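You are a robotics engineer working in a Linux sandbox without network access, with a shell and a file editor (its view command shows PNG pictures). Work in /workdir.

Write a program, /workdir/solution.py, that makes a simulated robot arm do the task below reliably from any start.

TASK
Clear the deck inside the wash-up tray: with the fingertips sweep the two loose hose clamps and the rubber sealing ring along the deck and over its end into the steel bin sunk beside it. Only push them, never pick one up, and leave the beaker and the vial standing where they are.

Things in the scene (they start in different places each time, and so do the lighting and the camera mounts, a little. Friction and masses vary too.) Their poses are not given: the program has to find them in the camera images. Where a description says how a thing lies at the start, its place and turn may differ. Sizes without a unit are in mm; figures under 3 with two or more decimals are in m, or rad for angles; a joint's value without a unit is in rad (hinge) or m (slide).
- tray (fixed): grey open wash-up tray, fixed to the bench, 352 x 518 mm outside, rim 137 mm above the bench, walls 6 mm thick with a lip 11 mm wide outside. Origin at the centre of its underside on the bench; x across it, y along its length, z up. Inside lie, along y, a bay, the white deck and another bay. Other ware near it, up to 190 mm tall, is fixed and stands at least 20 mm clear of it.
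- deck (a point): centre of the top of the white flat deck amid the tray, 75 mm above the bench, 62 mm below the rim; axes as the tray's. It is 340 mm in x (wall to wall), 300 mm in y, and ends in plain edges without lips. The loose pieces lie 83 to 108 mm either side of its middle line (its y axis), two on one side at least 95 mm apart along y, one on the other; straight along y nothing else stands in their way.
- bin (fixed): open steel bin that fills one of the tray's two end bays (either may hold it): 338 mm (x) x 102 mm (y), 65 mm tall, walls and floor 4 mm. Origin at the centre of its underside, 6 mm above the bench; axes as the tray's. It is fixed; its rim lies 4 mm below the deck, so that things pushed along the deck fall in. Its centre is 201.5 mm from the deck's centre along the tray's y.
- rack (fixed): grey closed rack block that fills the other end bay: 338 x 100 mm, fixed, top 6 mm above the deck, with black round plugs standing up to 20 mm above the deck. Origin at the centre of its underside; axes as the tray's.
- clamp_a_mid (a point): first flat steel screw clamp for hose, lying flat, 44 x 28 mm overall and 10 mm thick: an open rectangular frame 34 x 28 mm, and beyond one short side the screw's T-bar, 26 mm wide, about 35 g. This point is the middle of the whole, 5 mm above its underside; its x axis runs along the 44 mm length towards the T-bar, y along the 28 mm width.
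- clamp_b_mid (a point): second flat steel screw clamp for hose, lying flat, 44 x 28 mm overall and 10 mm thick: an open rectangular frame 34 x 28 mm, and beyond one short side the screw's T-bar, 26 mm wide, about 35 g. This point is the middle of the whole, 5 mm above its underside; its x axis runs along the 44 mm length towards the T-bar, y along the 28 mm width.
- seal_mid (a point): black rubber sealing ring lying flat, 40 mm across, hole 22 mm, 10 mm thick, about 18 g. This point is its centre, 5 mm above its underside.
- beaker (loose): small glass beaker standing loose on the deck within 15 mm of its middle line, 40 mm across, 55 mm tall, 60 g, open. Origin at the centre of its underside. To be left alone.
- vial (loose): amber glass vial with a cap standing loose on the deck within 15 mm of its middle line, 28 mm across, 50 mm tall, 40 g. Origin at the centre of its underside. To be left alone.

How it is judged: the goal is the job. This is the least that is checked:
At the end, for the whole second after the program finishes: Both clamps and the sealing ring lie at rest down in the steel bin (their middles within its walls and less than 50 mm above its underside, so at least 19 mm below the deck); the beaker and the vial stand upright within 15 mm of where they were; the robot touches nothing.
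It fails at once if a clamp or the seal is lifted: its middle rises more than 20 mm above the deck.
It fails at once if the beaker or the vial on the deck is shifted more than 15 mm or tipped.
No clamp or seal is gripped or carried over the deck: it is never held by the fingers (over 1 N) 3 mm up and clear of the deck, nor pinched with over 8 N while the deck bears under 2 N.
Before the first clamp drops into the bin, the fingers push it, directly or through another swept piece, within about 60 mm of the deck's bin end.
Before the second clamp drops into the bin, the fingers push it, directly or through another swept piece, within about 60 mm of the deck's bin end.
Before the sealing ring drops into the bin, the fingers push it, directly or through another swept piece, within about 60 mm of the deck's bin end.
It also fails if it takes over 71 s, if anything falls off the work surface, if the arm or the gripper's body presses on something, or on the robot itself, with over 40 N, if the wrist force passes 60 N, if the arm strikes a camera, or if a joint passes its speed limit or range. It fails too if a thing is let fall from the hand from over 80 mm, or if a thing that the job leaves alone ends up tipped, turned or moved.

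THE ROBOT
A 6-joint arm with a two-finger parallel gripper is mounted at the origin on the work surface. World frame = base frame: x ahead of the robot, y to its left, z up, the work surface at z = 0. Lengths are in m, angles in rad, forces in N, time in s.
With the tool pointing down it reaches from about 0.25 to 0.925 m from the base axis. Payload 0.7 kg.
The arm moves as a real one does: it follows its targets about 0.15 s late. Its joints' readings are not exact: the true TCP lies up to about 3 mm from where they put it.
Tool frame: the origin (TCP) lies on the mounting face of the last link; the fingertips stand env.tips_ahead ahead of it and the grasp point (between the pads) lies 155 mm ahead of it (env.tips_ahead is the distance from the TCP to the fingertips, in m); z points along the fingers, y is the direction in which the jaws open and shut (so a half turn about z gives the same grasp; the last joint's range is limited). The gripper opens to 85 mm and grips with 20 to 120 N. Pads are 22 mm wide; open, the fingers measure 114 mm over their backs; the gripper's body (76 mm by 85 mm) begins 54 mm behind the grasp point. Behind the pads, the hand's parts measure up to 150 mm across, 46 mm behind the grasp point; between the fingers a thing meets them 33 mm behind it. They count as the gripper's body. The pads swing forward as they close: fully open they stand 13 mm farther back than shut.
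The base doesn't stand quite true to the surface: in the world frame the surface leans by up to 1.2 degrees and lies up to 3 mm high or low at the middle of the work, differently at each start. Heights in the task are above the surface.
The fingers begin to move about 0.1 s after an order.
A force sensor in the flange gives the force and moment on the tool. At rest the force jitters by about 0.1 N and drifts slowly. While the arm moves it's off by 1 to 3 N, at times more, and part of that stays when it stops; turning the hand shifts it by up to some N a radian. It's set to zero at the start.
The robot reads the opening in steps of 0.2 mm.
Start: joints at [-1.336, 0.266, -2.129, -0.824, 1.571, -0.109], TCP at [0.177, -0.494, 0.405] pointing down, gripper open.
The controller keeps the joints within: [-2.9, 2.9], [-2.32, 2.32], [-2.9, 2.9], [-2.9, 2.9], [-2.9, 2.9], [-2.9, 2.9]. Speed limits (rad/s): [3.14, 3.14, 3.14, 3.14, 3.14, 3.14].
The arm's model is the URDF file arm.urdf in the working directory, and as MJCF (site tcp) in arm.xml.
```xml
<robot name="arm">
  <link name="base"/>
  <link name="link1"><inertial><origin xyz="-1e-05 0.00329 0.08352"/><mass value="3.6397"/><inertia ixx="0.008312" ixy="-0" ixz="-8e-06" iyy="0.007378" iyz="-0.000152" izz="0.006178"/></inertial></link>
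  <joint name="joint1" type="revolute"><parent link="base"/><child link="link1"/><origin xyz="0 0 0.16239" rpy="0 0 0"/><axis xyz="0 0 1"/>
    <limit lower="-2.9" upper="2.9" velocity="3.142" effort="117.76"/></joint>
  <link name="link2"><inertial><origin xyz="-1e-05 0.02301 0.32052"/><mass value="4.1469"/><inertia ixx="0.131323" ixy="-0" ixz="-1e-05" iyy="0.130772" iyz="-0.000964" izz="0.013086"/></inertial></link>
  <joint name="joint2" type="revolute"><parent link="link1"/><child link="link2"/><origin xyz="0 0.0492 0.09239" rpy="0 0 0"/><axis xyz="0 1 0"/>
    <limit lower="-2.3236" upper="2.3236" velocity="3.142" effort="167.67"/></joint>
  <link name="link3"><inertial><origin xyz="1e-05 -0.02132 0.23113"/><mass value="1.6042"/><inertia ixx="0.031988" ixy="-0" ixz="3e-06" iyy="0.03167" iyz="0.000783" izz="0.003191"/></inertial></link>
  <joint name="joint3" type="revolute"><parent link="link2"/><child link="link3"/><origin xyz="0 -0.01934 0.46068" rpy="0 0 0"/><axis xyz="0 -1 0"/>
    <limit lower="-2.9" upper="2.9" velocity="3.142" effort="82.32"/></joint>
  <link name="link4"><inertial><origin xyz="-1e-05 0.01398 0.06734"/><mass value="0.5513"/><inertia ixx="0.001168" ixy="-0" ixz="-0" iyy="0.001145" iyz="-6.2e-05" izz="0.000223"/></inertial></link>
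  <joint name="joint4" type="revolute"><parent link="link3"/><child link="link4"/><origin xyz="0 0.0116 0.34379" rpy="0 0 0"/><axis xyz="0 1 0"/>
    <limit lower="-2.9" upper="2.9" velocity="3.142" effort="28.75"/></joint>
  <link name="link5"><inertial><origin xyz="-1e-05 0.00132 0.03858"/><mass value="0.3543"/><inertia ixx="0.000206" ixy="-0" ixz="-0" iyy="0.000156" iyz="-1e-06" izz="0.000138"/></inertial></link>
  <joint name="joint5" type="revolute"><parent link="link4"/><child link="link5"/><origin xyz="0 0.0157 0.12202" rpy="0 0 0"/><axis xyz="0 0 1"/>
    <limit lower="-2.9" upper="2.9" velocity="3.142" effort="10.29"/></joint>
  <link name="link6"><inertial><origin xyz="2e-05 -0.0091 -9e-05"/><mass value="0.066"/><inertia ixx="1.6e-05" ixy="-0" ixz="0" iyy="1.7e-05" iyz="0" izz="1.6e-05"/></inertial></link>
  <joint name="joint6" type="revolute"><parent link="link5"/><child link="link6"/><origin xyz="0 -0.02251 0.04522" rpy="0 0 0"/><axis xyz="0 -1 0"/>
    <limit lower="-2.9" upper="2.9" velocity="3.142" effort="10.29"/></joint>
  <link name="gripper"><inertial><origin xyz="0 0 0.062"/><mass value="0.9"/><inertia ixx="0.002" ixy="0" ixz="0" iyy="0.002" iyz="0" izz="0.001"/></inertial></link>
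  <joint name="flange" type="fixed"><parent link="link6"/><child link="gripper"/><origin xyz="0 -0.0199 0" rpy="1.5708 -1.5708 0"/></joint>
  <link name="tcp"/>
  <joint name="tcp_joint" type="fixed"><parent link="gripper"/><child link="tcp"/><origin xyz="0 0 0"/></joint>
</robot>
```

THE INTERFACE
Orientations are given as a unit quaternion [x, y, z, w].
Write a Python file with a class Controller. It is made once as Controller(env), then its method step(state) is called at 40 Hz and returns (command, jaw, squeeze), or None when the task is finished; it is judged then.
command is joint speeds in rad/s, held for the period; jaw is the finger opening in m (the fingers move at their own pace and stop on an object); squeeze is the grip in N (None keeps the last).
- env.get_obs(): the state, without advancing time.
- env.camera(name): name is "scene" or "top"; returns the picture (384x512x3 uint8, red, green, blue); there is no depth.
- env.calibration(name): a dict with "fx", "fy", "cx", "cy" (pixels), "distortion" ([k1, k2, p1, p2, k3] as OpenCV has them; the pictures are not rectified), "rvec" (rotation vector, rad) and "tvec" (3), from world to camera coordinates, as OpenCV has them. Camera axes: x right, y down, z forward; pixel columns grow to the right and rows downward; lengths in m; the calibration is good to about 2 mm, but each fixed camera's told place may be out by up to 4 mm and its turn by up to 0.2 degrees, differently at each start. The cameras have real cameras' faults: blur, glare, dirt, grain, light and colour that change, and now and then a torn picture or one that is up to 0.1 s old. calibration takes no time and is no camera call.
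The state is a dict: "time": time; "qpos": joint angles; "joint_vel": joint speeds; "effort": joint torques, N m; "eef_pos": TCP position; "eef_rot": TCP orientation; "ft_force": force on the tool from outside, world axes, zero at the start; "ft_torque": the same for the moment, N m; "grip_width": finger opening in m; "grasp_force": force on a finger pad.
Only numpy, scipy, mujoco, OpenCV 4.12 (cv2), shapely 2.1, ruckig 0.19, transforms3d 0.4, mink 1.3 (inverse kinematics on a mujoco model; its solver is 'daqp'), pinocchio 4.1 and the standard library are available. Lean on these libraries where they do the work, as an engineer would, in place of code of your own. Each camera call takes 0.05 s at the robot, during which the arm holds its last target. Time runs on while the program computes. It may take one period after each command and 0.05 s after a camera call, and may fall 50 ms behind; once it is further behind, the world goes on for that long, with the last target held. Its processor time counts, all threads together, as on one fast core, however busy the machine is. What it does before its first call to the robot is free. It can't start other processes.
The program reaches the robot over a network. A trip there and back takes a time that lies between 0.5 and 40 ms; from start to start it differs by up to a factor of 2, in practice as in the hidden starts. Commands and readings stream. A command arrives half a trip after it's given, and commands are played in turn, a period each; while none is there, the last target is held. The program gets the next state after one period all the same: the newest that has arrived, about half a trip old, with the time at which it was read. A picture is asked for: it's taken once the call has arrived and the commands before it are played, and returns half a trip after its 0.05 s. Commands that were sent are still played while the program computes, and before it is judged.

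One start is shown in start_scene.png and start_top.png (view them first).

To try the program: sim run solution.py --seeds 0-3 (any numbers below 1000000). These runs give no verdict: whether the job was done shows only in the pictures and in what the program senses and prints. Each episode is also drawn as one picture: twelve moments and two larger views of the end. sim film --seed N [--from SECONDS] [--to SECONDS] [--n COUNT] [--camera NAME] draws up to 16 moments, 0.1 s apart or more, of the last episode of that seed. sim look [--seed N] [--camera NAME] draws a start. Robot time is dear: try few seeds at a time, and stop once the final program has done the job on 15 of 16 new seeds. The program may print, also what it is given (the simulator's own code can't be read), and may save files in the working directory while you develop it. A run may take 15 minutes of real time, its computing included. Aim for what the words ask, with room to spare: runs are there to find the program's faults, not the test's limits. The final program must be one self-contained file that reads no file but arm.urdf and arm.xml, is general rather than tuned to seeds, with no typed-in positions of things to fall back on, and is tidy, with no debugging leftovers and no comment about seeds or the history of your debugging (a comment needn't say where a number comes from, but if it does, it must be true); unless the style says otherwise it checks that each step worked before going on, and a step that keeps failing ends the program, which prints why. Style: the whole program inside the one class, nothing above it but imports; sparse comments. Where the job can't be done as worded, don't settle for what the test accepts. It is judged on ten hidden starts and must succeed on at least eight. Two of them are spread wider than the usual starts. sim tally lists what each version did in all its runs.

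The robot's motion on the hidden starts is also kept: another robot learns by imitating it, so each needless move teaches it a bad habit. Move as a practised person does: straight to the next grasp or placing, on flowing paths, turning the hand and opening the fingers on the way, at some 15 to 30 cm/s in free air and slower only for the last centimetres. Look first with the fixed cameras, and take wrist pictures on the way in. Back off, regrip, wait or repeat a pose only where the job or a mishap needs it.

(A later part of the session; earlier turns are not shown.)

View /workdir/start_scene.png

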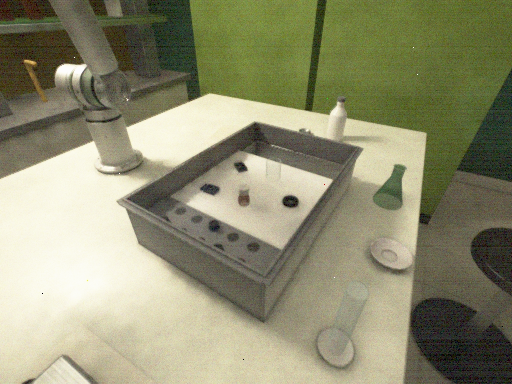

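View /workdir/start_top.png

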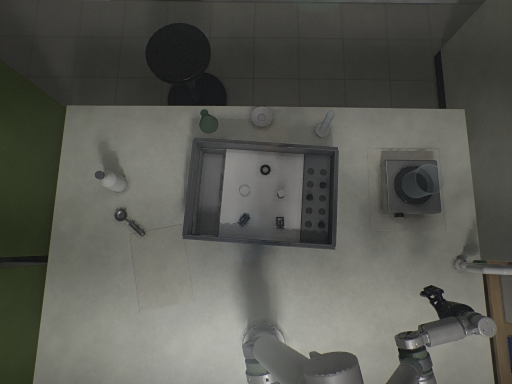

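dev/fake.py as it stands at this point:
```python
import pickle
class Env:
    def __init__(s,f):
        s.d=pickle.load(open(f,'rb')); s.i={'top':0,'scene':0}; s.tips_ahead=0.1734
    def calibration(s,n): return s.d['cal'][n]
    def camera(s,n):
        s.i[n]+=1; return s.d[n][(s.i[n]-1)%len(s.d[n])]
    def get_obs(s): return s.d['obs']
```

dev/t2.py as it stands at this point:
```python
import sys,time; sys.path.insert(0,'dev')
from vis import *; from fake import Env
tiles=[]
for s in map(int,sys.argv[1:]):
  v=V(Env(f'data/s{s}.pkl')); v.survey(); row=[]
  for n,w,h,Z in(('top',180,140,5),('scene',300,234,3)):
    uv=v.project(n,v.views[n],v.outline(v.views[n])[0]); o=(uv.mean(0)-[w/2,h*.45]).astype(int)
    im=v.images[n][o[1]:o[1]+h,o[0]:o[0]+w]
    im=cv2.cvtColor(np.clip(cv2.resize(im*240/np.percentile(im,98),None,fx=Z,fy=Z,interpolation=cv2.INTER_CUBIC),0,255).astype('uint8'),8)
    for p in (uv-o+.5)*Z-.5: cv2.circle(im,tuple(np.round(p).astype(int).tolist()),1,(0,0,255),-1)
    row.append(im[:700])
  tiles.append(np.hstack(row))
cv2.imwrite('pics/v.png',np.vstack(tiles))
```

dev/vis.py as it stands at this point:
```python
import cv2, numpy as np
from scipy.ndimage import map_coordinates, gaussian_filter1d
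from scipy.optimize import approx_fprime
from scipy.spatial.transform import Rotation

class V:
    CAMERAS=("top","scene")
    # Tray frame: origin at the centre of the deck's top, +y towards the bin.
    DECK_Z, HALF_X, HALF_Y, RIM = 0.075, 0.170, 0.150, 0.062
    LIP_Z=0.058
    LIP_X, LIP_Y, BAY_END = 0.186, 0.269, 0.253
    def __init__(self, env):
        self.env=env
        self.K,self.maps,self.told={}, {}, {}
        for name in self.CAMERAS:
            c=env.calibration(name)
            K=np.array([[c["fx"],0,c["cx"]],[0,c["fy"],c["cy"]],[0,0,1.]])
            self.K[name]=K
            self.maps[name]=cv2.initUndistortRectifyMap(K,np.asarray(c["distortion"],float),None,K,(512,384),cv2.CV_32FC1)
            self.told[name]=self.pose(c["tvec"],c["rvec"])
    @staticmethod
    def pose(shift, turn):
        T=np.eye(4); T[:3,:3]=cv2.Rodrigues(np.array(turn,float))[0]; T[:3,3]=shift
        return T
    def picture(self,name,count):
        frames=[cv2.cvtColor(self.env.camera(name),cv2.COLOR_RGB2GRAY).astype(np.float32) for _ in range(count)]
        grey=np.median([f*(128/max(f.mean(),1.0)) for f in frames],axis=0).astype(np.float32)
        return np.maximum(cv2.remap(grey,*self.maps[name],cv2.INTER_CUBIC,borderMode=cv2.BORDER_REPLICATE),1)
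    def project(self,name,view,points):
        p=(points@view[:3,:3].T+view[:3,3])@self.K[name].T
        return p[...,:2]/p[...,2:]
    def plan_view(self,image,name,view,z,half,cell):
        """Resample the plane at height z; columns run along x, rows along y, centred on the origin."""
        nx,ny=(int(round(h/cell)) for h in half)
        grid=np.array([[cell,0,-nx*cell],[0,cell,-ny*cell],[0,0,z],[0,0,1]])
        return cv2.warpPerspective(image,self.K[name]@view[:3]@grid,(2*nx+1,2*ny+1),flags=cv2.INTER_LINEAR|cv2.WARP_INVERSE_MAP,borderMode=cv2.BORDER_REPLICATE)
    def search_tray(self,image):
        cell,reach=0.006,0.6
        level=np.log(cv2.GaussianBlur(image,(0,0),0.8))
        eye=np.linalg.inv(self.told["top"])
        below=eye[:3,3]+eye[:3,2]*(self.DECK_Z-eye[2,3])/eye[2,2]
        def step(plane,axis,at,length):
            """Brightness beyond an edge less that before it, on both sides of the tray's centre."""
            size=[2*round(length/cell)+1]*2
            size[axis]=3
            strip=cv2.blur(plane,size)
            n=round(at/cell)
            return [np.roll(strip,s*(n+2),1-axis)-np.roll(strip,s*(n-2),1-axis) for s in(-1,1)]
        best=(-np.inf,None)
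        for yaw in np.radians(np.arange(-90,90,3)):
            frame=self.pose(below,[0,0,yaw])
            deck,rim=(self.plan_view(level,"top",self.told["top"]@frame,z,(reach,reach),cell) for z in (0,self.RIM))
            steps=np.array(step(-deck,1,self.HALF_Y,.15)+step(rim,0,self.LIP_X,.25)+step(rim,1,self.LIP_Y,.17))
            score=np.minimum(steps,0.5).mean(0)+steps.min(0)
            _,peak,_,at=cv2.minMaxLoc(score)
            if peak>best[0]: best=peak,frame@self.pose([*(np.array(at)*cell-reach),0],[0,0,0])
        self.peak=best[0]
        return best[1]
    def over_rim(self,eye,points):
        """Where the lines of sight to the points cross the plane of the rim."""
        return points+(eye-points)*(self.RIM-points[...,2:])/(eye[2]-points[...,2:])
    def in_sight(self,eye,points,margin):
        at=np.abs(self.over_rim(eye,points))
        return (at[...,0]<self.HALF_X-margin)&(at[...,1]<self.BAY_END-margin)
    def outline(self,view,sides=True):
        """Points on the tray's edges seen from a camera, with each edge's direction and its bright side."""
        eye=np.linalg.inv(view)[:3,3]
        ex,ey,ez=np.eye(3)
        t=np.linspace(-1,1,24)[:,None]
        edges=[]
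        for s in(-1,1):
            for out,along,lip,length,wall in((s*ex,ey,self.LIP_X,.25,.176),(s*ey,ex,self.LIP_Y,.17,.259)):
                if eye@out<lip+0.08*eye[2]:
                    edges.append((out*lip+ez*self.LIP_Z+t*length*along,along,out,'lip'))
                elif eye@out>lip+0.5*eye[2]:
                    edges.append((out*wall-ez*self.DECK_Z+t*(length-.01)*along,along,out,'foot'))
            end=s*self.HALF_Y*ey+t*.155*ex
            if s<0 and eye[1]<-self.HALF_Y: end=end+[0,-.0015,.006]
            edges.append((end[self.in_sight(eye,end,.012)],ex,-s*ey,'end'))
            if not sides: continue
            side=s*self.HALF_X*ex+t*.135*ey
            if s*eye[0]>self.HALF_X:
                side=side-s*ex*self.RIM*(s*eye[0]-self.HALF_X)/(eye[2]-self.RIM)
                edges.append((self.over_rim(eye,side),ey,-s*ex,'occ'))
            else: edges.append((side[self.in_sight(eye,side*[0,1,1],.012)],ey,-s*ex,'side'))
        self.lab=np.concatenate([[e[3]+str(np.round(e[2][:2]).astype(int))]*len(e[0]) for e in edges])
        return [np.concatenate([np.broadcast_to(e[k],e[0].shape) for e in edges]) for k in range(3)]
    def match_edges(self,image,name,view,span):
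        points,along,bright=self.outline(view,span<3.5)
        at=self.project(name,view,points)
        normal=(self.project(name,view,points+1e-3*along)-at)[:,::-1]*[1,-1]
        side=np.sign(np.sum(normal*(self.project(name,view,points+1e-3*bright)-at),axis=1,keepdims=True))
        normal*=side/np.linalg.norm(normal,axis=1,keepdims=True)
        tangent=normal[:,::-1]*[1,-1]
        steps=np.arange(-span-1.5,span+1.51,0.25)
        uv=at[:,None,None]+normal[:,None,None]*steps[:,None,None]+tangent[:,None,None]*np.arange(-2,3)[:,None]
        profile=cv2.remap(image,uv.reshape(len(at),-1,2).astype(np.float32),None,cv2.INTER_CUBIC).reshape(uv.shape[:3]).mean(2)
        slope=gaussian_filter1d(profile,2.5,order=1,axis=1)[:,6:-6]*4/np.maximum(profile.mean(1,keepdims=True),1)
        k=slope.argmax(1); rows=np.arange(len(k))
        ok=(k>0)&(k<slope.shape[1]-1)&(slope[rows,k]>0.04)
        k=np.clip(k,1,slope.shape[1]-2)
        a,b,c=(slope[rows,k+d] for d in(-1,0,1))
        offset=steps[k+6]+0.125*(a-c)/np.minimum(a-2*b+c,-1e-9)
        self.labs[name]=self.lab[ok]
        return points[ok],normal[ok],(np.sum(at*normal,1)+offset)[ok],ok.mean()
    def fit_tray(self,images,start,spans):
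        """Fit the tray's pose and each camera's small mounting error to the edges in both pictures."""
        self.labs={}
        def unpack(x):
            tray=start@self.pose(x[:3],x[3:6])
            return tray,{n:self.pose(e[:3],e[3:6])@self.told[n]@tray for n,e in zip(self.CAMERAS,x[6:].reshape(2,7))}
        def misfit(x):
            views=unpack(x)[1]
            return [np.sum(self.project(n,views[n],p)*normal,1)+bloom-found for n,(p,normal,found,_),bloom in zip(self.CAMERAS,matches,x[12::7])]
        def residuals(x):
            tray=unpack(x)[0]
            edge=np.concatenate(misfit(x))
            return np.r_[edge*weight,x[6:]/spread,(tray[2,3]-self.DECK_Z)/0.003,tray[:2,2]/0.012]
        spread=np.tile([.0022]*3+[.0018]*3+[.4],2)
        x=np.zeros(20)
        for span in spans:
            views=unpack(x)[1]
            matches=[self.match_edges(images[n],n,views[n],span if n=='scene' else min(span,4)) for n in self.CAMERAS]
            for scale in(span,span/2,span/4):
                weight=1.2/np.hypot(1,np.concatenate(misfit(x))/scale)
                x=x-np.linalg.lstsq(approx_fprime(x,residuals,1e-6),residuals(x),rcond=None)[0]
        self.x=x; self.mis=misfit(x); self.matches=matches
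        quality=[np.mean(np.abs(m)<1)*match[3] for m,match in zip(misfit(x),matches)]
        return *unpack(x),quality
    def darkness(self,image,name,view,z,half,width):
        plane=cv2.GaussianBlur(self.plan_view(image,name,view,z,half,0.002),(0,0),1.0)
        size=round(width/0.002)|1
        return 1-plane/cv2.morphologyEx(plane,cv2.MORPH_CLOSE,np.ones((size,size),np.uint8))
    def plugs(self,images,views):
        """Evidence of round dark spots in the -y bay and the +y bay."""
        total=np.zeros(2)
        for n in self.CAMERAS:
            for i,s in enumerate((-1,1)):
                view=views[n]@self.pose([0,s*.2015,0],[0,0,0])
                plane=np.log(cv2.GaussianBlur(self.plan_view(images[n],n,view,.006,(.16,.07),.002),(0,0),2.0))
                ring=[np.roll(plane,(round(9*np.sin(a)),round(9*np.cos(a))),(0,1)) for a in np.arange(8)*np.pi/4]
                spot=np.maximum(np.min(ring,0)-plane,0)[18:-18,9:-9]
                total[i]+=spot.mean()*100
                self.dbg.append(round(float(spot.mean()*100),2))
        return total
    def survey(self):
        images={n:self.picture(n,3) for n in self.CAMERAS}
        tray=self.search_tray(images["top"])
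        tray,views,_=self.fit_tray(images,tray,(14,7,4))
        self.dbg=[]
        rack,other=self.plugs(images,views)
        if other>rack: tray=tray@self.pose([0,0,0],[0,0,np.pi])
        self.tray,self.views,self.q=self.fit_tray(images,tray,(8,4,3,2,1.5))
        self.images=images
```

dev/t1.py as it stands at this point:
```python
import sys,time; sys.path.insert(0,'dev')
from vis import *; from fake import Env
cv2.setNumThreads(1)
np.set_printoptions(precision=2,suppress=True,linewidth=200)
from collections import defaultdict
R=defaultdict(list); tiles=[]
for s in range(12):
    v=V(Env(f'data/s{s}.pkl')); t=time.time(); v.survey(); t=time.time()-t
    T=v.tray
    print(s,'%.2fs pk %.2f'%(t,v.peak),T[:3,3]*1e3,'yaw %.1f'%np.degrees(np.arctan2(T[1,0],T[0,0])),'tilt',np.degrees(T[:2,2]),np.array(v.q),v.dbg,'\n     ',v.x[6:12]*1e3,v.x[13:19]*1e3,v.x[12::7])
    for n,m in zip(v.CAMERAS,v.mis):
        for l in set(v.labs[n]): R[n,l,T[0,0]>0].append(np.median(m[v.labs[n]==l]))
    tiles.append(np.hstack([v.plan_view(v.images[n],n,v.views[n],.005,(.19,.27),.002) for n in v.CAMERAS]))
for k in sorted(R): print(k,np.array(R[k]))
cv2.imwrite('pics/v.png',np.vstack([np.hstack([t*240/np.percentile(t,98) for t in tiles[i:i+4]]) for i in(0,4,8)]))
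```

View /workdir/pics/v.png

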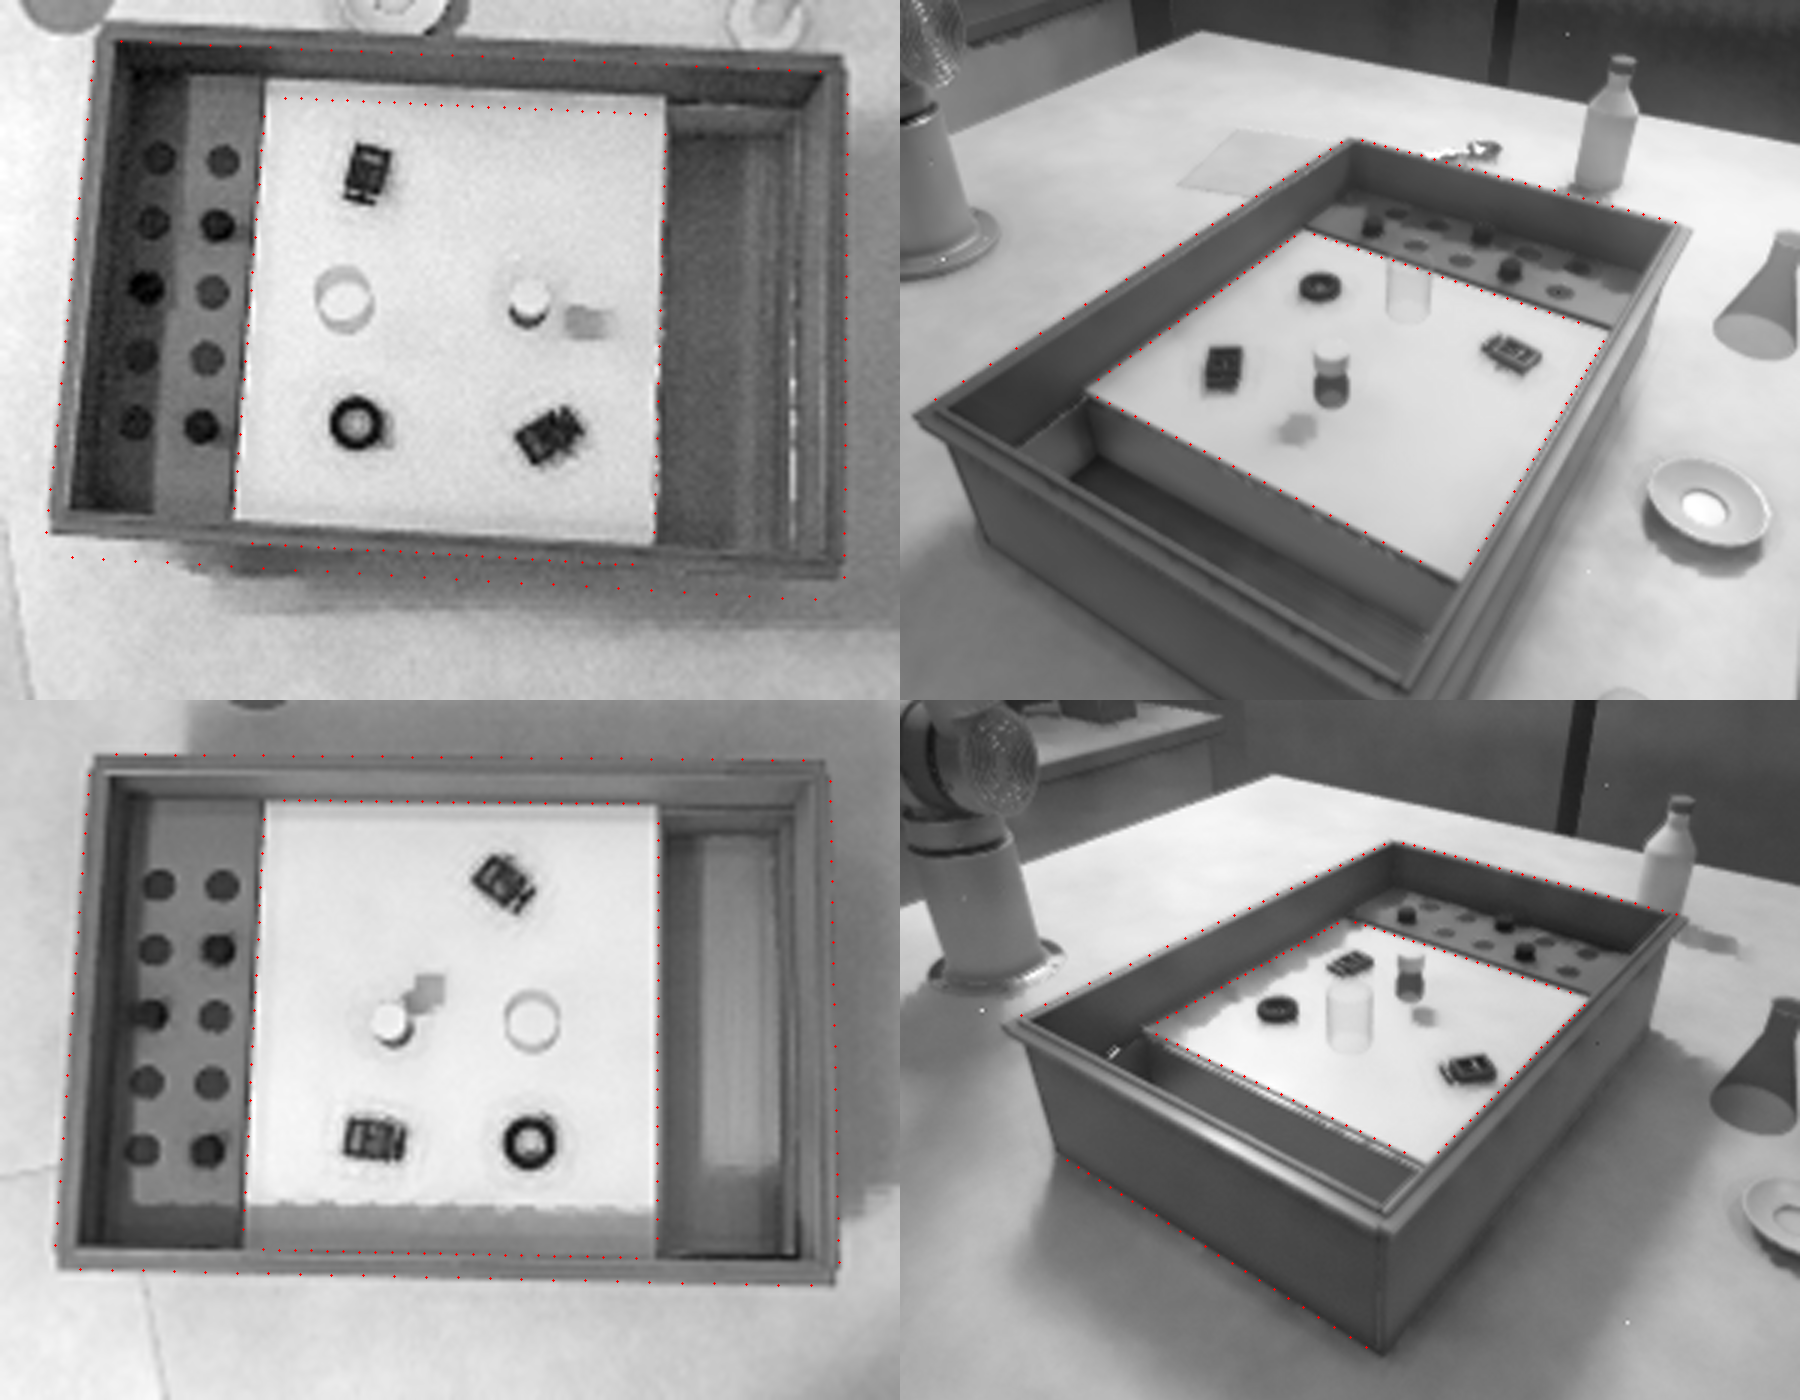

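```bash
cd /workdir; python - <<'E'
s=open('dev/vis.py').read()
s=s.replace("def outline(self,view,sides=True):","def outline(self,view):").replace("            if not sides: continue\n","")
a=s.index("    def match_edges"); b=s.index("    def darkness")
s=s[:a]+'''    def match_edges(self,image,name,view,slack,span):
        """Find the tray's edges: first the pose within the slack that most edges agree on, then each edge near it."""
        points,along,bright=self.outline(view)
        at=self.project(name,view,points)
        tangent=self.project(name,view,points+1e-3*along)-at
        tangent/=np.linalg.norm(tangent,axis=1,keepdims=True)
        normal=tangent[:,::-1]*[1,-1]
        def shift(moved):
            return np.sum(normal*(self.project(name,view,moved)-at),axis=1)
        normal*=np.sign(shift(points+1e-3*bright))[:,None]
        steps=np.arange(-72,73)/4
        uv=at[:,None,None]+normal[:,None,None]*steps[:,None,None]+tangent[:,None,None]*np.arange(-2,3)[:,None]
        profile=cv2.remap(image,uv.reshape(len(at),-1,2).astype(np.float32),None,cv2.INTER_CUBIC).reshape(uv.shape[:3]).mean(2)
        slope=4*gaussian_filter1d(profile,2.5,order=1)/np.maximum(gaussian_filter1d(profile,4),1)

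        axes=np.eye(3)*1e-3
        gain=np.array([shift(points+a) for a in axes]+[shift(points+np.cross(a,points)) for a in axes])*1e3
        trials=np.array(list(product(*(np.arange(-n,n+1)*d for n,d in zip(slack,[.002,.002,.003,.01,.01,.007])))))
        index=np.clip(np.rint(4*trials@gain).astype(int)+72,0,144)
        rows=np.arange(len(at))
        support=gaussian_filter1d(np.clip(slope,0,0.3),2)
        expected=steps[index[support[rows,index].sum(1).argmax()]]

        k=np.clip(np.where(np.abs(steps-expected[:,None])<=span,slope,-1).argmax(1),1,143)
        a,b,c=(slope[rows,k+d] for d in(-1,0,1))
        offset=steps[k]+np.clip(0.125*(a-c)/np.minimum(a-2*b+c,-1e-9),-.25,.25)
        strength=np.clip(b/0.2,0,1)*(b>=np.maximum(a,c))
        self.labs[name]=self.lab
        return points,normal,np.sum(at*normal,1)+offset,strength
    def fit_tray(self,images,start,stages):
        """Fit the tray's pose and each camera's small mounting error to the edges in both pictures."""
        self.labs={}
        def unpack(x):
            tray=start@self.pose(x[:3],x[3:6])
            return tray,{n:self.pose(e[:3],e[3:6])@self.told[n]@tray for n,e in zip(self.CAMERAS,x[6:].reshape(2,7))}
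        def misfit(x):
            views=unpack(x)[1]
            return [np.sum(self.project(n,views[n],p)*normal,1)+bloom-found for n,(p,normal,found,_),bloom in zip(self.CAMERAS,matches,x[12::7])]
        def residuals(x):
            tray=unpack(x)[0]
            return np.r_[np.concatenate(misfit(x))*weight,x[6:]/spread,(tray[2,3]-self.DECK_Z)/0.003,tray[:2,2]/0.012]
        spread=np.tile([.0022]*3+[.0018]*3+[.4],2)
        x=np.zeros(20)
        for slacks,span in stages:
            views=unpack(x)[1]
            matches=[self.match_edges(images[n],n,views[n],slack or [0]*6,span) for n,slack in zip(self.CAMERAS,slacks)]
            strength=np.concatenate([m[3]*(slack is not None) for m,slack in zip(matches,slacks)])
            for scale in(20,1,0.5):
                weight=1.5*strength/np.hypot(1,np.concatenate(misfit(x))/scale)
                x=x-np.linalg.lstsq(approx_fprime(x,residuals,1e-6),residuals(x),rcond=None)[0]
        self.x=x; self.mis=misfit(x); self.matches=matches
        quality=[np.mean((np.abs(m)<1)*match[3]) for m,match in zip(misfit(x),matches)]
        return *unpack(x),quality
'''+s[b:]
s=s.replace("import cv2,","from itertools import product\nimport cv2,")
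s=s.replace("(14,7,4))","[(([8,8,0,0,0,7],None),1.5),(([0]*6,[7,7,2,1,1,0]),2)])").replace("(8,4,3,2,1.5))","[(([5,5,0,0,0,1],[5,5,2,1,1,0]),1.5),(([0]*6,[0]*6),1.5),(([0]*6,[0]*6),1)])")
s+='''    def blobs(self,n):
        dark=self.darkness(self.images[n],n,self.views[n],.007,(.17,.15),.06)
        m=cv2.blur(dark,(15,15)); out=[]
        X,Y=np.meshgrid(np.arange(-85,86)*.002,np.arange(-75,76)*.002)
        m[(abs(X)<.07)|(abs(X)>.125)|(abs(Y)>.12)]=0
        for k in range(4):
            i=np.unravel_index(m.argmax(),m.shape); c=np.array([X[i],Y[i]]); pk=m[i]
            for _ in range(3):
                w=(np.hypot(X-c[0],Y-c[1])<.03)*dark; w=(w>.5*np.percentile(w[w>0],95))*1.
                c=np.array([(w*X).sum(),(w*Y).sum()])/w.sum()
            out.append([*c*1e3,pk]); m[np.hypot(X-c[0],Y-c[1])<.045]=0
        return np.array(out)
'''
open('dev/vis.py','w').write(s)
E
cat > dev/t1.py <<'E'
import sys,time; sys.path.insert(0,'dev')
from vis import *; from fake import Env
cv2.setNumThreads(1)
np.set_printoptions(precision=2,suppress=True,linewidth=200)
for s in range(12):
    v=V(Env(f'data/s{s}.pkl')); t=time.time(); v.survey(); t=time.time()-t
    T=v.tray
    print(s,'%.2fs pk %.2f'%(t,v.peak),T[:3,3]*1e3,'yaw %.1f'%np.degrees(np.arctan2(T[1,0],T[0,0])),'tilt',np.degrees(T[:2,2]),np.array(v.q),v.x[6:12]*1e3,v.x[13:19]*1e3,v.x[12::7])
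    a,b=v.blobs('top'),v.blobs('scene')
    print('    ',*[f'{p} d{(lambda q:np.r_[q[:2]-p[:2],q[2]])(b[np.linalg.norm(b[:,:2]-p[:2],axis=1).argmin()])}' for p in a[:3]],'4th %.2f %.2f'%(a[3,2],b[3,2]))
    rng=np.random.default_rng(s); o=[]
    for k in range(6):
        e=Env(f'data/s{s}.pkl')
        for n in e.d['cal']: e.d['cal'][n]['tvec']=e.d['cal'][n]['tvec']+rng.uniform(-.004,.004,3)
        w=V(e); w.survey(); o.append([np.abs(w.project(n,w.views[n],np.array([[.17,.15,0],[-.17,-.15,0]]))-v.project(n,v.views[n],np.array([[.17,.15,0],[-.17,-.15,0]]))).max() for n in v.CAMERAS])
    print('     repeat px',np.max(o,0))
E
python dev/t1.py
```

```text
0 0.24s pk 0.69 [554.85 -97.19  78.24] yaw 176.0 tilt [0.05 0.06] [0.8  0.83] [-0.33  1.4  -0.6  -1.1  -0.33  0.6 ] [ 1.12 -0.52 -1.66 -0.02 -0.02 -0.2 ] [ 0.03 -0.7 ]
     [-86.89 -30.47   0.61] d[-0.68  5.78  0.41] [106.1   62.01   0.56] d[-1.62  5.71  0.57] [ 93.64 -60.46   0.55] d[1.06 2.49 0.65] 4th 0.05 0.04
     repeat px [0.1  0.31]
1 0.22s pk 0.59 [514.86 110.57  73.94] yaw -176.4 tilt [0.91 0.43] [0.76 0.88] [-1.38  1.87  0.46 -1.97 -1.05  0.28] [ 0.93  1.04 -1.75 -0.78  0.23 -0.22] [ 0.06 -0.26]
     [87.53 78.98  0.56] d[-1.95  5.29  0.53] [-90.15   3.14   0.56] d[0.03 3.94 0.74] [ 96.29 -57.5    0.53] d[0.52 3.19 0.61] 4th 0.03 0.06
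     repeat px [0.04 0.1 ]
2 0.21s pk 0.70 [593.63 -20.    75.9 ] yaw 176.8 tilt [-0.13 -0.67] [0.89 0.95] [ 0.18 -1.06 -1.01  0.75 -0.02  0.47] [-0.67  0.2   0.89 -0.15 -0.58 -0.36] [-0.16 -0.35]
     [91.89 73.06  0.71] d[-2.38  2.91  0.65] [-96.43 -69.44   0.69] d[-1.55  3.61  0.56] [ 90.88 -64.39   0.62] d[-1.66  1.69  0.67] 4th 0.03 0.04
     repeat px [0.06 0.13]
3 0.23s pk 0.48 [ 589.26 -101.22   75.3 ] yaw -179.1 tilt [-0.7  0.4] [0.78 0.9 ] [ 0.57  1.89 -2.1  -1.11  0.37  1.65] [ 2.18  1.65  0.51 -1.15 -0.47 -0.75] [-0.07 -0.44]
     [-106.91   35.61    0.59] d[3.27 3.71 0.58] [ 90.06 -77.17   0.57] d[1.75 2.59 0.67] [93.16 60.22  0.54] d[0.69 3.98 0.65] 4th 0.02 0.02
     repeat px [0.06 0.16]
4 0.22s pk 0.79 [547.82 115.43  76.02] yaw 176.6 tilt [0.91 0.42] [0.9  0.94] [ 0.11  0.59  2.09 -0.99  0.04  0.69] [ 0.26 -2.23 -1.53  0.66 -0.44 -0.39] [ 0.09 -0.35]
     [-106.77  -28.48    0.62] d[0.22 3.3  0.72] [ 84.58 -56.97   0.53] d[0.19 2.86 0.68] [88.27 51.42  0.52] d[-1.87  3.24  0.69] 4th 0.02 0.06
     repeat px [0.04 0.13]
5 0.22s pk 0.72 [519.4   86.    74.84] yaw -1.8 tilt [-0.01 -0.53] [0.83 0.85] [-0.82  0.86  1.13 -0.86 -0.6   0.62] [ 0.13 -0.35 -1.52  0.17 -0.32 -0.55] [ 0.03 -0.56]
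     [88.81 66.71  0.58] d[-0.17 -3.63  0.6 ] [-95.37  75.79   0.54] d[-0.87 -1.17  0.64] [-83.62 -54.87   0.53] d[ 1.72 -3.13  0.75] 4th 0.01 0.09
     repeat px [0.05 0.12]
6 0.22s pk 0.76 [563.12 -37.02  76.73] yaw -0.9 tilt [ 0.82 -0.15] [0.88 0.83] [-0.7   0.05  1.16 -0.33 -0.61 -0.  ] [-0.51 -1.39 -1.64  0.62 -0.23  0.02] [ 0.06 -0.42]
     [ 87.01 -56.63   0.69] d[ 1.08 -1.74  0.72] [-84.69 -58.17   0.58] d[ 1.61 -3.06  0.67] [-103.29   83.59    0.56] d[ 2.05 -2.39  0.66] 4th 0.03 0.06
     repeat px [0.08 0.3 ]
7 0.25s pk 0.58 [605.81  79.83  77.58] yaw 177.8 tilt [-0.61 -0.7 ] [0.85 0.83] [ 0.5   0.83 -1.83  0.16  0.4  -0.73] [1.31 0.18 0.1  0.58 1.02 0.62] [-0.09 -0.3 ]
     [96.29 69.12  0.64] d[-1.47  1.69  0.76] [ 87.95 -75.06   0.6 ] d[-0.87  2.53  0.8 ] [-87.36 -20.33   0.59] d[-1.54  3.51  0.75] 4th 0.03 0.06
     repeat px [0.08 0.28]
8 0.23s pk 0.51 [561.21 -41.26  74.65] yaw 2.2 tilt [0.3  0.16] [0.68 0.87] [-0.13  1.81 -0.89 -1.76 -0.02 -0.12] [ 1.55  1.31 -0.47 -0.68  0.93 -0.08] [ 0.05 -0.2 ]
     [-92.23  74.44   0.62] d[ 0.98 -3.38  0.72] [-102.61  -57.08    0.58] d[ 0.8  -0.84  0.69] [ 87.15 -22.76   0.55] d[ 0.21 -2.05  0.68] 4th 0.01 0.05
     repeat px [0.1  0.08]
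9 0.25s pk 0.53 [592.56  13.16  69.2 ] yaw 2.1 tilt [ 0.08 -0.05] [0.71 0.63] [ 0.9  -1.41 -0.3   0.75  0.78 -0.34] [-0.74  2.16  3.26 -0.92  0.07 -0.03] [-0.18  0.26]
     [-86.46 -52.43   0.62] d[-7.95  2.45  0.57] [102.65  86.45   0.6 ] d[-2.27 -0.24  0.05] [-89.67  59.7    0.54] d[-8.26  5.97  0.68] 4th 0.03 0.05
     repeat px [0.2  3.04]
10 0.22s pk 0.48 [531.8   58.52  77.22] yaw 177.1 tilt [0.74 0.02] [0.73 0.9 ] [-0.07  2.4   0.02 -2.49 -0.23  0.06] [ 1.95 -0.53 -2.03 -0.04  1.03 -0.11] [-0.01 -0.35]
     [-105.4    34.2     0.61] d[-0.46  4.06  0.68] [ 88.17 -55.79   0.61] d[ 1.03 -0.67  0.1 ] [88.25 57.44  0.58] d[-0.37  3.63  0.71] 4th 0.03 0.10
     repeat px [0.07 0.16]
11 0.25s pk 0.55 [516.74 -99.9   72.16] yaw -3.7 tilt [-0.21  0.41] [0.73 0.98] [-1.38  1.46  1.09 -1.37 -1.2   0.53] [ 0.47  1.3  -1.3  -0.99 -0.07 -0.46] [ 0.03 -0.32]
     [88.26  9.36  0.48] d[ 0.82 -1.03  0.73] [-94.64  81.97   0.33] d[ 0.28 -2.57  0.76] [-99.35 -85.24   0.31] d[ 0.52 -0.62  0.72] 4th 0.01 0.04
     repeat px [0.08 0.07]
```

```bash
cd /workdir; python dev/t2.py 9 0
```

View /workdir/pics/v.png

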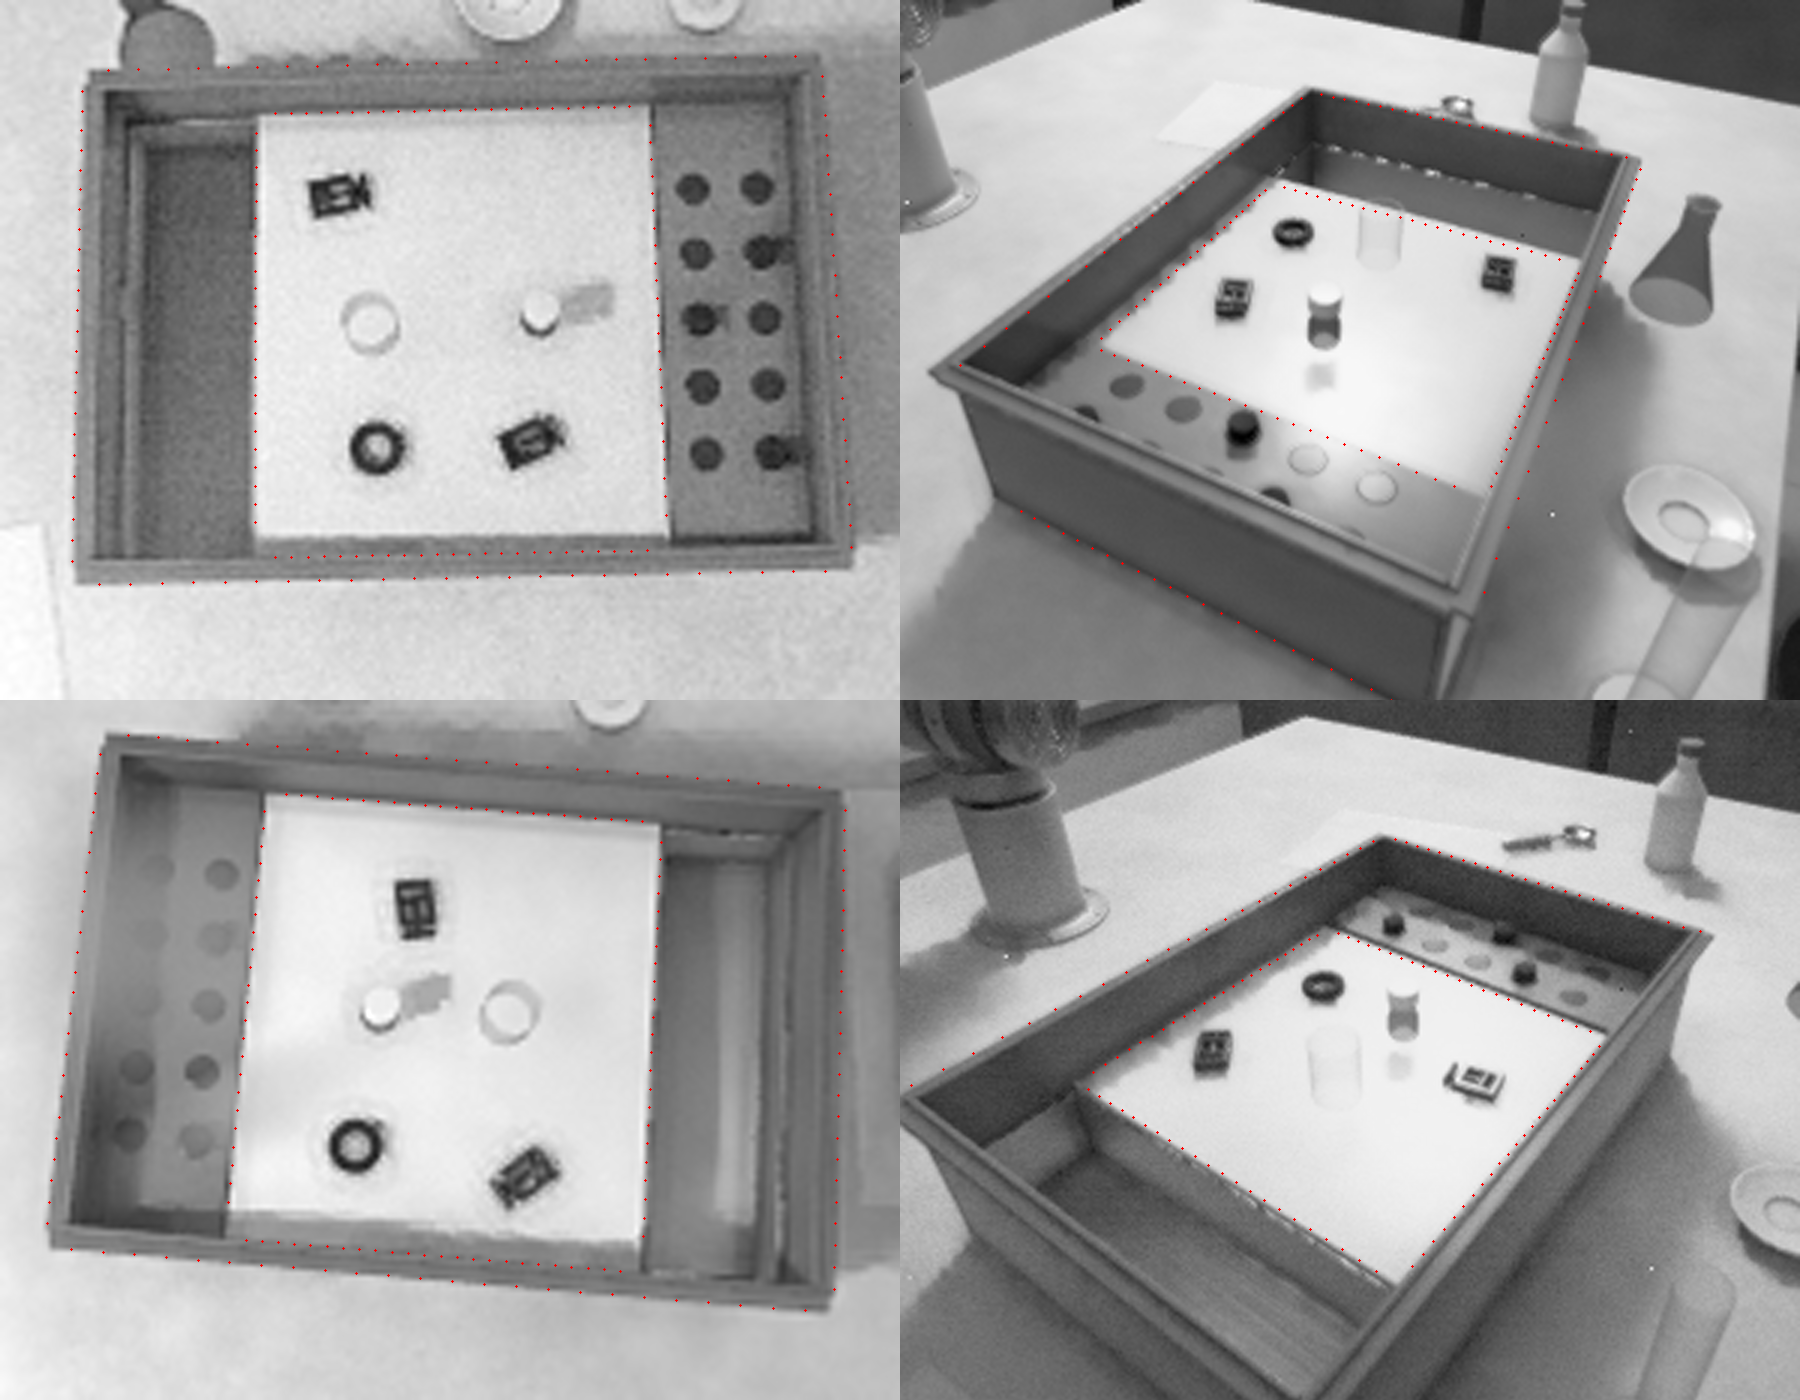

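```bash
cd /workdir; python - <<'E'
s=open('dev/vis.py').read()
s=s.replace("                if eye@out<lip+0.08*eye[2]:","                if eye@out<wall-0.4*eye[2]:\n                    edges.append((out*(wall-.006)+ez*self.RIM+t*(length-.01)*along,along,out,'rim'))\n                if eye@out<lip+0.08*eye[2]:")
open('dev/vis.py','w').write(s)
E
python dev/t1.py
cat > dev/push.py <<'E'
import mujoco,numpy as np,sys
from multiprocessing import Pool
def run(a):
    gap,off,kind,seed=a; r=np.random.default_rng(seed)
    mu=r.uniform(.2,.8); mf=r.uniform(.4,1.2); h=r.uniform(.001,.004); yaw=r.uniform(-np.pi,np.pi)
    if kind=='c':
        g=''.join(f'<geom type="box" pos="{p}" size="{s}" mass="{m}"/>' for p,s,m in[('-.005 .012 0','.017 .002 .005',.008),('-.005 -.012 0','.017 .002 .005',.008),('-.02 0 0','.002 .012 .005',.006),('.01 0 0','.002 .012 .005',.006),('.016 0 0','.005 .002 .002',.003),('.02 0 0','.002 .013 .002',.004)])
    else:
        g=''.join(f'<geom type="capsule" fromto="{.015*np.cos(t)} {.015*np.sin(t)} 0 {.015*np.cos(t+.5236)} {.015*np.sin(t+.5236)} 0" size=".005" mass=".0015"/>' for t in np.arange(12)*.5236)
    f=''.join(f'<geom type="box" pos="{s*(gap/2+.00375)} 0 .02" size=".00375 .011 .02" friction="{mf}" priority="1"/>' for s in(-1,1))
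    m=mujoco.MjModel.from_xml_string(f'''<mujoco><compiler angle="radian"/><option timestep=".002" cone="elliptic" impratio="5" integrator="implicitfast"/><default><geom friction="{mu}" solref=".006 1"/></default><worldbody><geom type="plane" size="1 1 1"/>
    <body pos="0 0 .005" euler="0 0 {yaw}"><freejoint/>{g}</body><body pos="{off} -.045 {h}"><joint type="slide" axis="0 1 0" armature="5"/><joint type="slide" axis="1 0 0" armature="5"/>{f}</body></worldbody><actuator><velocity joint="" /></actuator></mujoco>'''.replace('<actuator><velocity joint="" /></actuator>',''))
    d=mujoco.MjData(m)
    while d.qpos[7]<.27:
        d.qvel[6]=min(.12,d.time*.6); d.qvel[7]=0; mujoco.mj_step(m,d)
    return d.qpos[1]>d.qpos[7]-.045+.005
if __name__=='__main__':
  with Pool(4) as p:
    for gap in(.012,.016,.020,.024):
        print(gap,{k:[float(np.mean(p.map(run,[(gap,o,k,s) for s in range(60 if k=='c' else 12)])).round(2)) for o in(0,.004,.008,.012,.016)] for k in 'cr'})
E
time python dev/push.py
```

```text
0 0.26s pk 0.69 [555.26 -97.77  79.02] yaw 176.1 tilt [ 0.24 -0.55] [0.8  0.83] [-0.76  1.77 -0.86 -1.23 -0.38  1.29] [ 1.26 -0.37 -2.25  0.35 -0.54 -0.63] [ 0.03 -0.25]
     [-86.83 -30.5    0.61] d[-0.69  6.18  0.41] [106.28  61.55   0.56] d[-1.97  5.08  0.57] [ 93.47 -60.92   0.55] d[-0.77  3.98  0.65] 4th 0.05 0.05
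     repeat px [0.09 0.17]
1 0.25s pk 0.59 [514.78 110.87  73.9 ] yaw -176.3 tilt [1.02 0.26] [0.76 0.92] [-1.25  1.9   0.41 -1.91 -0.84  0.64] [ 1.03  1.03 -1.63 -0.63 -0.06 -0.39] [ 0.06 -0.15]
     [87.55 78.98  0.56] d[-0.98  1.79  0.05] [-90.22   3.12   0.56] d[-0.03  4.42  0.74] [ 96.25 -57.65   0.53] d[0.26 4.11 0.61] 4th 0.03 0.05
     repeat px [0.04 0.07]
2 0.24s pk 0.70 [593.77 -20.18  75.96] yaw 176.7 tilt [-0.22 -0.89] [0.89 0.92] [ 0.08 -1.05 -0.86  0.61 -0.   -0.16] [-0.72  0.1   0.71  0.08  0.03 -0.22] [-0.15 -0.27]
     [91.87 73.01  0.71] d[ 0.44 -0.42  0.04] [-96.33 -69.48   0.69] d[-1.53  4.37  0.55] [ 90.92 -64.5    0.62] d[-1.56  2.41  0.67] 4th 0.03 0.04
     repeat px [0.06 0.12]
3 0.23s pk 0.48 [ 589.65 -101.8    75.98] yaw -179.1 tilt [-0.77  0.02] [0.78 0.77] [ 0.26  2.09 -1.98 -1.37  0.21  1.34] [ 2.19  1.46 -0.08 -0.92 -0.09 -0.77] [-0.06 -0.18]
     [-106.85   35.4     0.59] d[3.62 4.13 0.58] [ 90.12 -77.21   0.57] d[1.19 3.98 0.67] [93.12 60.02  0.54] d[0.74 4.12 0.65] 4th 0.02 0.02
     repeat px [0.05 0.07]
4 0.26s pk 0.79 [547.6  115.88  75.84] yaw 176.6 tilt [1.03 0.23] [0.9  0.86] [ 0.29  0.57  2.04 -0.82  0.3   0.93] [ 0.35 -2.19 -1.33  0.89 -0.65 -0.47] [ 0.08 -0.24]
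     [-106.82  -28.48    0.62] d[0.2  3.46 0.72] [ 84.54 -57.03   0.53] d[-0.5   3.65  0.67] [88.29 51.33  0.52] d[-2.2   3.63  0.69] 4th 0.02 0.07
     repeat px [0.04 0.11]
5 0.24s pk 0.72 [519.31  86.32  74.74] yaw -1.7 tilt [ 0.05 -0.82] [0.83 0.88] [-0.69  0.88  1.19 -0.78 -0.39  0.61] [ 0.21 -0.42 -1.45  0.46 -0.29 -0.56] [ 0.03 -0.46]
     [88.88 66.73  0.58] d[ 0.15 -4.51  0.6 ] [-95.36  75.88   0.54] d[ 0.02 -2.93  0.64] [-83.62 -54.87   0.53] d[ 1.79 -3.47  0.75] 4th 0.01 0.07
     repeat px [0.05 0.08]
6 0.24s pk 0.76 [563.74 -37.88  77.33] yaw -0.9 tilt [ 0.75 -0.19] [0.88 0.85] [-1.16  0.35  1.58 -0.67 -0.95  0.  ] [-0.56 -1.72 -2.51  0.72 -0.18 -0.08] [ 0.06 -0.28]
     [ 87.01 -56.63   0.69] d[ 0.81 -1.77  0.72] [-84.69 -58.17   0.58] d[ 1.75 -3.02  0.67] [-103.28   83.55    0.56] d[ 2.58 -2.8   0.66] 4th 0.02 0.06
     repeat px [0.07 0.23]
7 0.27s pk 0.58 [605.89  79.82  77.59] yaw 177.8 tilt [-0.62 -0.82] [0.85 0.79] [ 0.49  0.87 -1.77  0.14  0.44 -0.94] [1.32 0.14 0.05 0.73 1.21 0.7 ] [-0.08 -0.24]
     [96.24 69.06  0.64] d[-1.23  1.77  0.76] [ 87.97 -75.12   0.6 ] d[-0.84  3.11  0.8 ] [-87.31 -20.47   0.59] d[-1.49  3.78  0.75] 4th 0.03 0.06
     repeat px [0.07 0.26]
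8 0.22s pk 0.51 [561.35 -41.34  74.69] yaw 2.3 tilt [0.23 0.19] [0.68 0.83] [-0.18  1.85 -0.77 -1.84 -0.03  0.14] [ 1.54  1.22 -0.6  -0.7   0.74 -0.28] [ 0.05 -0.22]
     [-92.2   74.48   0.62] d[ 1.02 -3.26  0.72] [-102.57  -56.93    0.58] d[ 0.81 -0.81  0.69] [ 87.15 -22.76   0.55] d[ 0.26 -2.21  0.68] 4th 0.01 0.05
     repeat px [0.09 0.07]
9 0.29s pk 0.53 [592.71   8.66  74.37] yaw 2.1 tilt [0.56 0.24] [0.72 0.71] [-1.25 -0.82  1.9   0.44 -1.   -0.31] [-1.59 -0.8  -1.27  0.31 -0.51  0.26] [-0.16 -0.29]
     [-86.64 -52.11   0.62] d[ 1.16 -3.82  0.56] [102.61  86.48   0.6 ] d[-0.08 -3.32  0.6 ] [-89.62  59.89   0.54] d[ 0.47 -3.    0.68] 4th 0.03 0.04
     repeat px [0.1  0.13]
10 0.25s pk 0.48 [531.17  59.35  76.93] yaw 177.2 tilt [ 0.98 -0.29] [0.73 0.89] [ 0.3   2.22 -0.27 -2.11  0.24  0.73] [ 2.05 -0.37 -1.45  0.21  0.41 -0.38] [-0.01 -0.15]
     [-105.68   34.37    0.61] d[-0.59  3.3   0.68] [ 88.05 -56.01   0.61] d[-0.11  0.44  0.1 ] [88.28 57.17  0.58] d[-0.65  3.8   0.71] 4th 0.03 0.10
     repeat px [0.07 0.13]
11 0.25s pk 0.55 [ 516.91 -100.07   72.36] yaw -3.7 tilt [-0.23  0.33] [0.73 0.86] [-1.47  1.56  1.14 -1.46 -1.26  0.53] [ 0.51  1.25 -1.5  -0.94 -0.04 -0.49] [ 0.03 -0.26]
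     [88.23  9.48  0.48] d[ 0.84 -1.19  0.73] [-94.64  81.97   0.33] d[ 0.4  -2.87  0.76] [-99.36 -85.19   0.31] d[ 0.5  -0.56  0.72] 4th 0.01 0.04
     repeat px [0.09 0.18]
0.012 {'c': [0.82, 0.78, 0.88, 0.38, 0.0], 'r': [1.0, 1.0, 1.0, 0.67, 0.0]}
0.016 {'c': [0.98, 1.0, 1.0, 0.73, 0.0], 'r': [1.0, 1.0, 1.0, 0.92, 0.0]}
0.02 {'c': [1.0, 1.0, 1.0, 0.97, 0.4], 'r': [1.0, 1.0, 1.0, 1.0, 0.67]}
0.024 {'c': [1.0, 1.0, 1.0, 1.0, 0.75], 'r': [1.0, 1.0, 1.0, 1.0, 0.92]}

real	0m10.967s
user	0m39.252s
sys	0m0.251s
```

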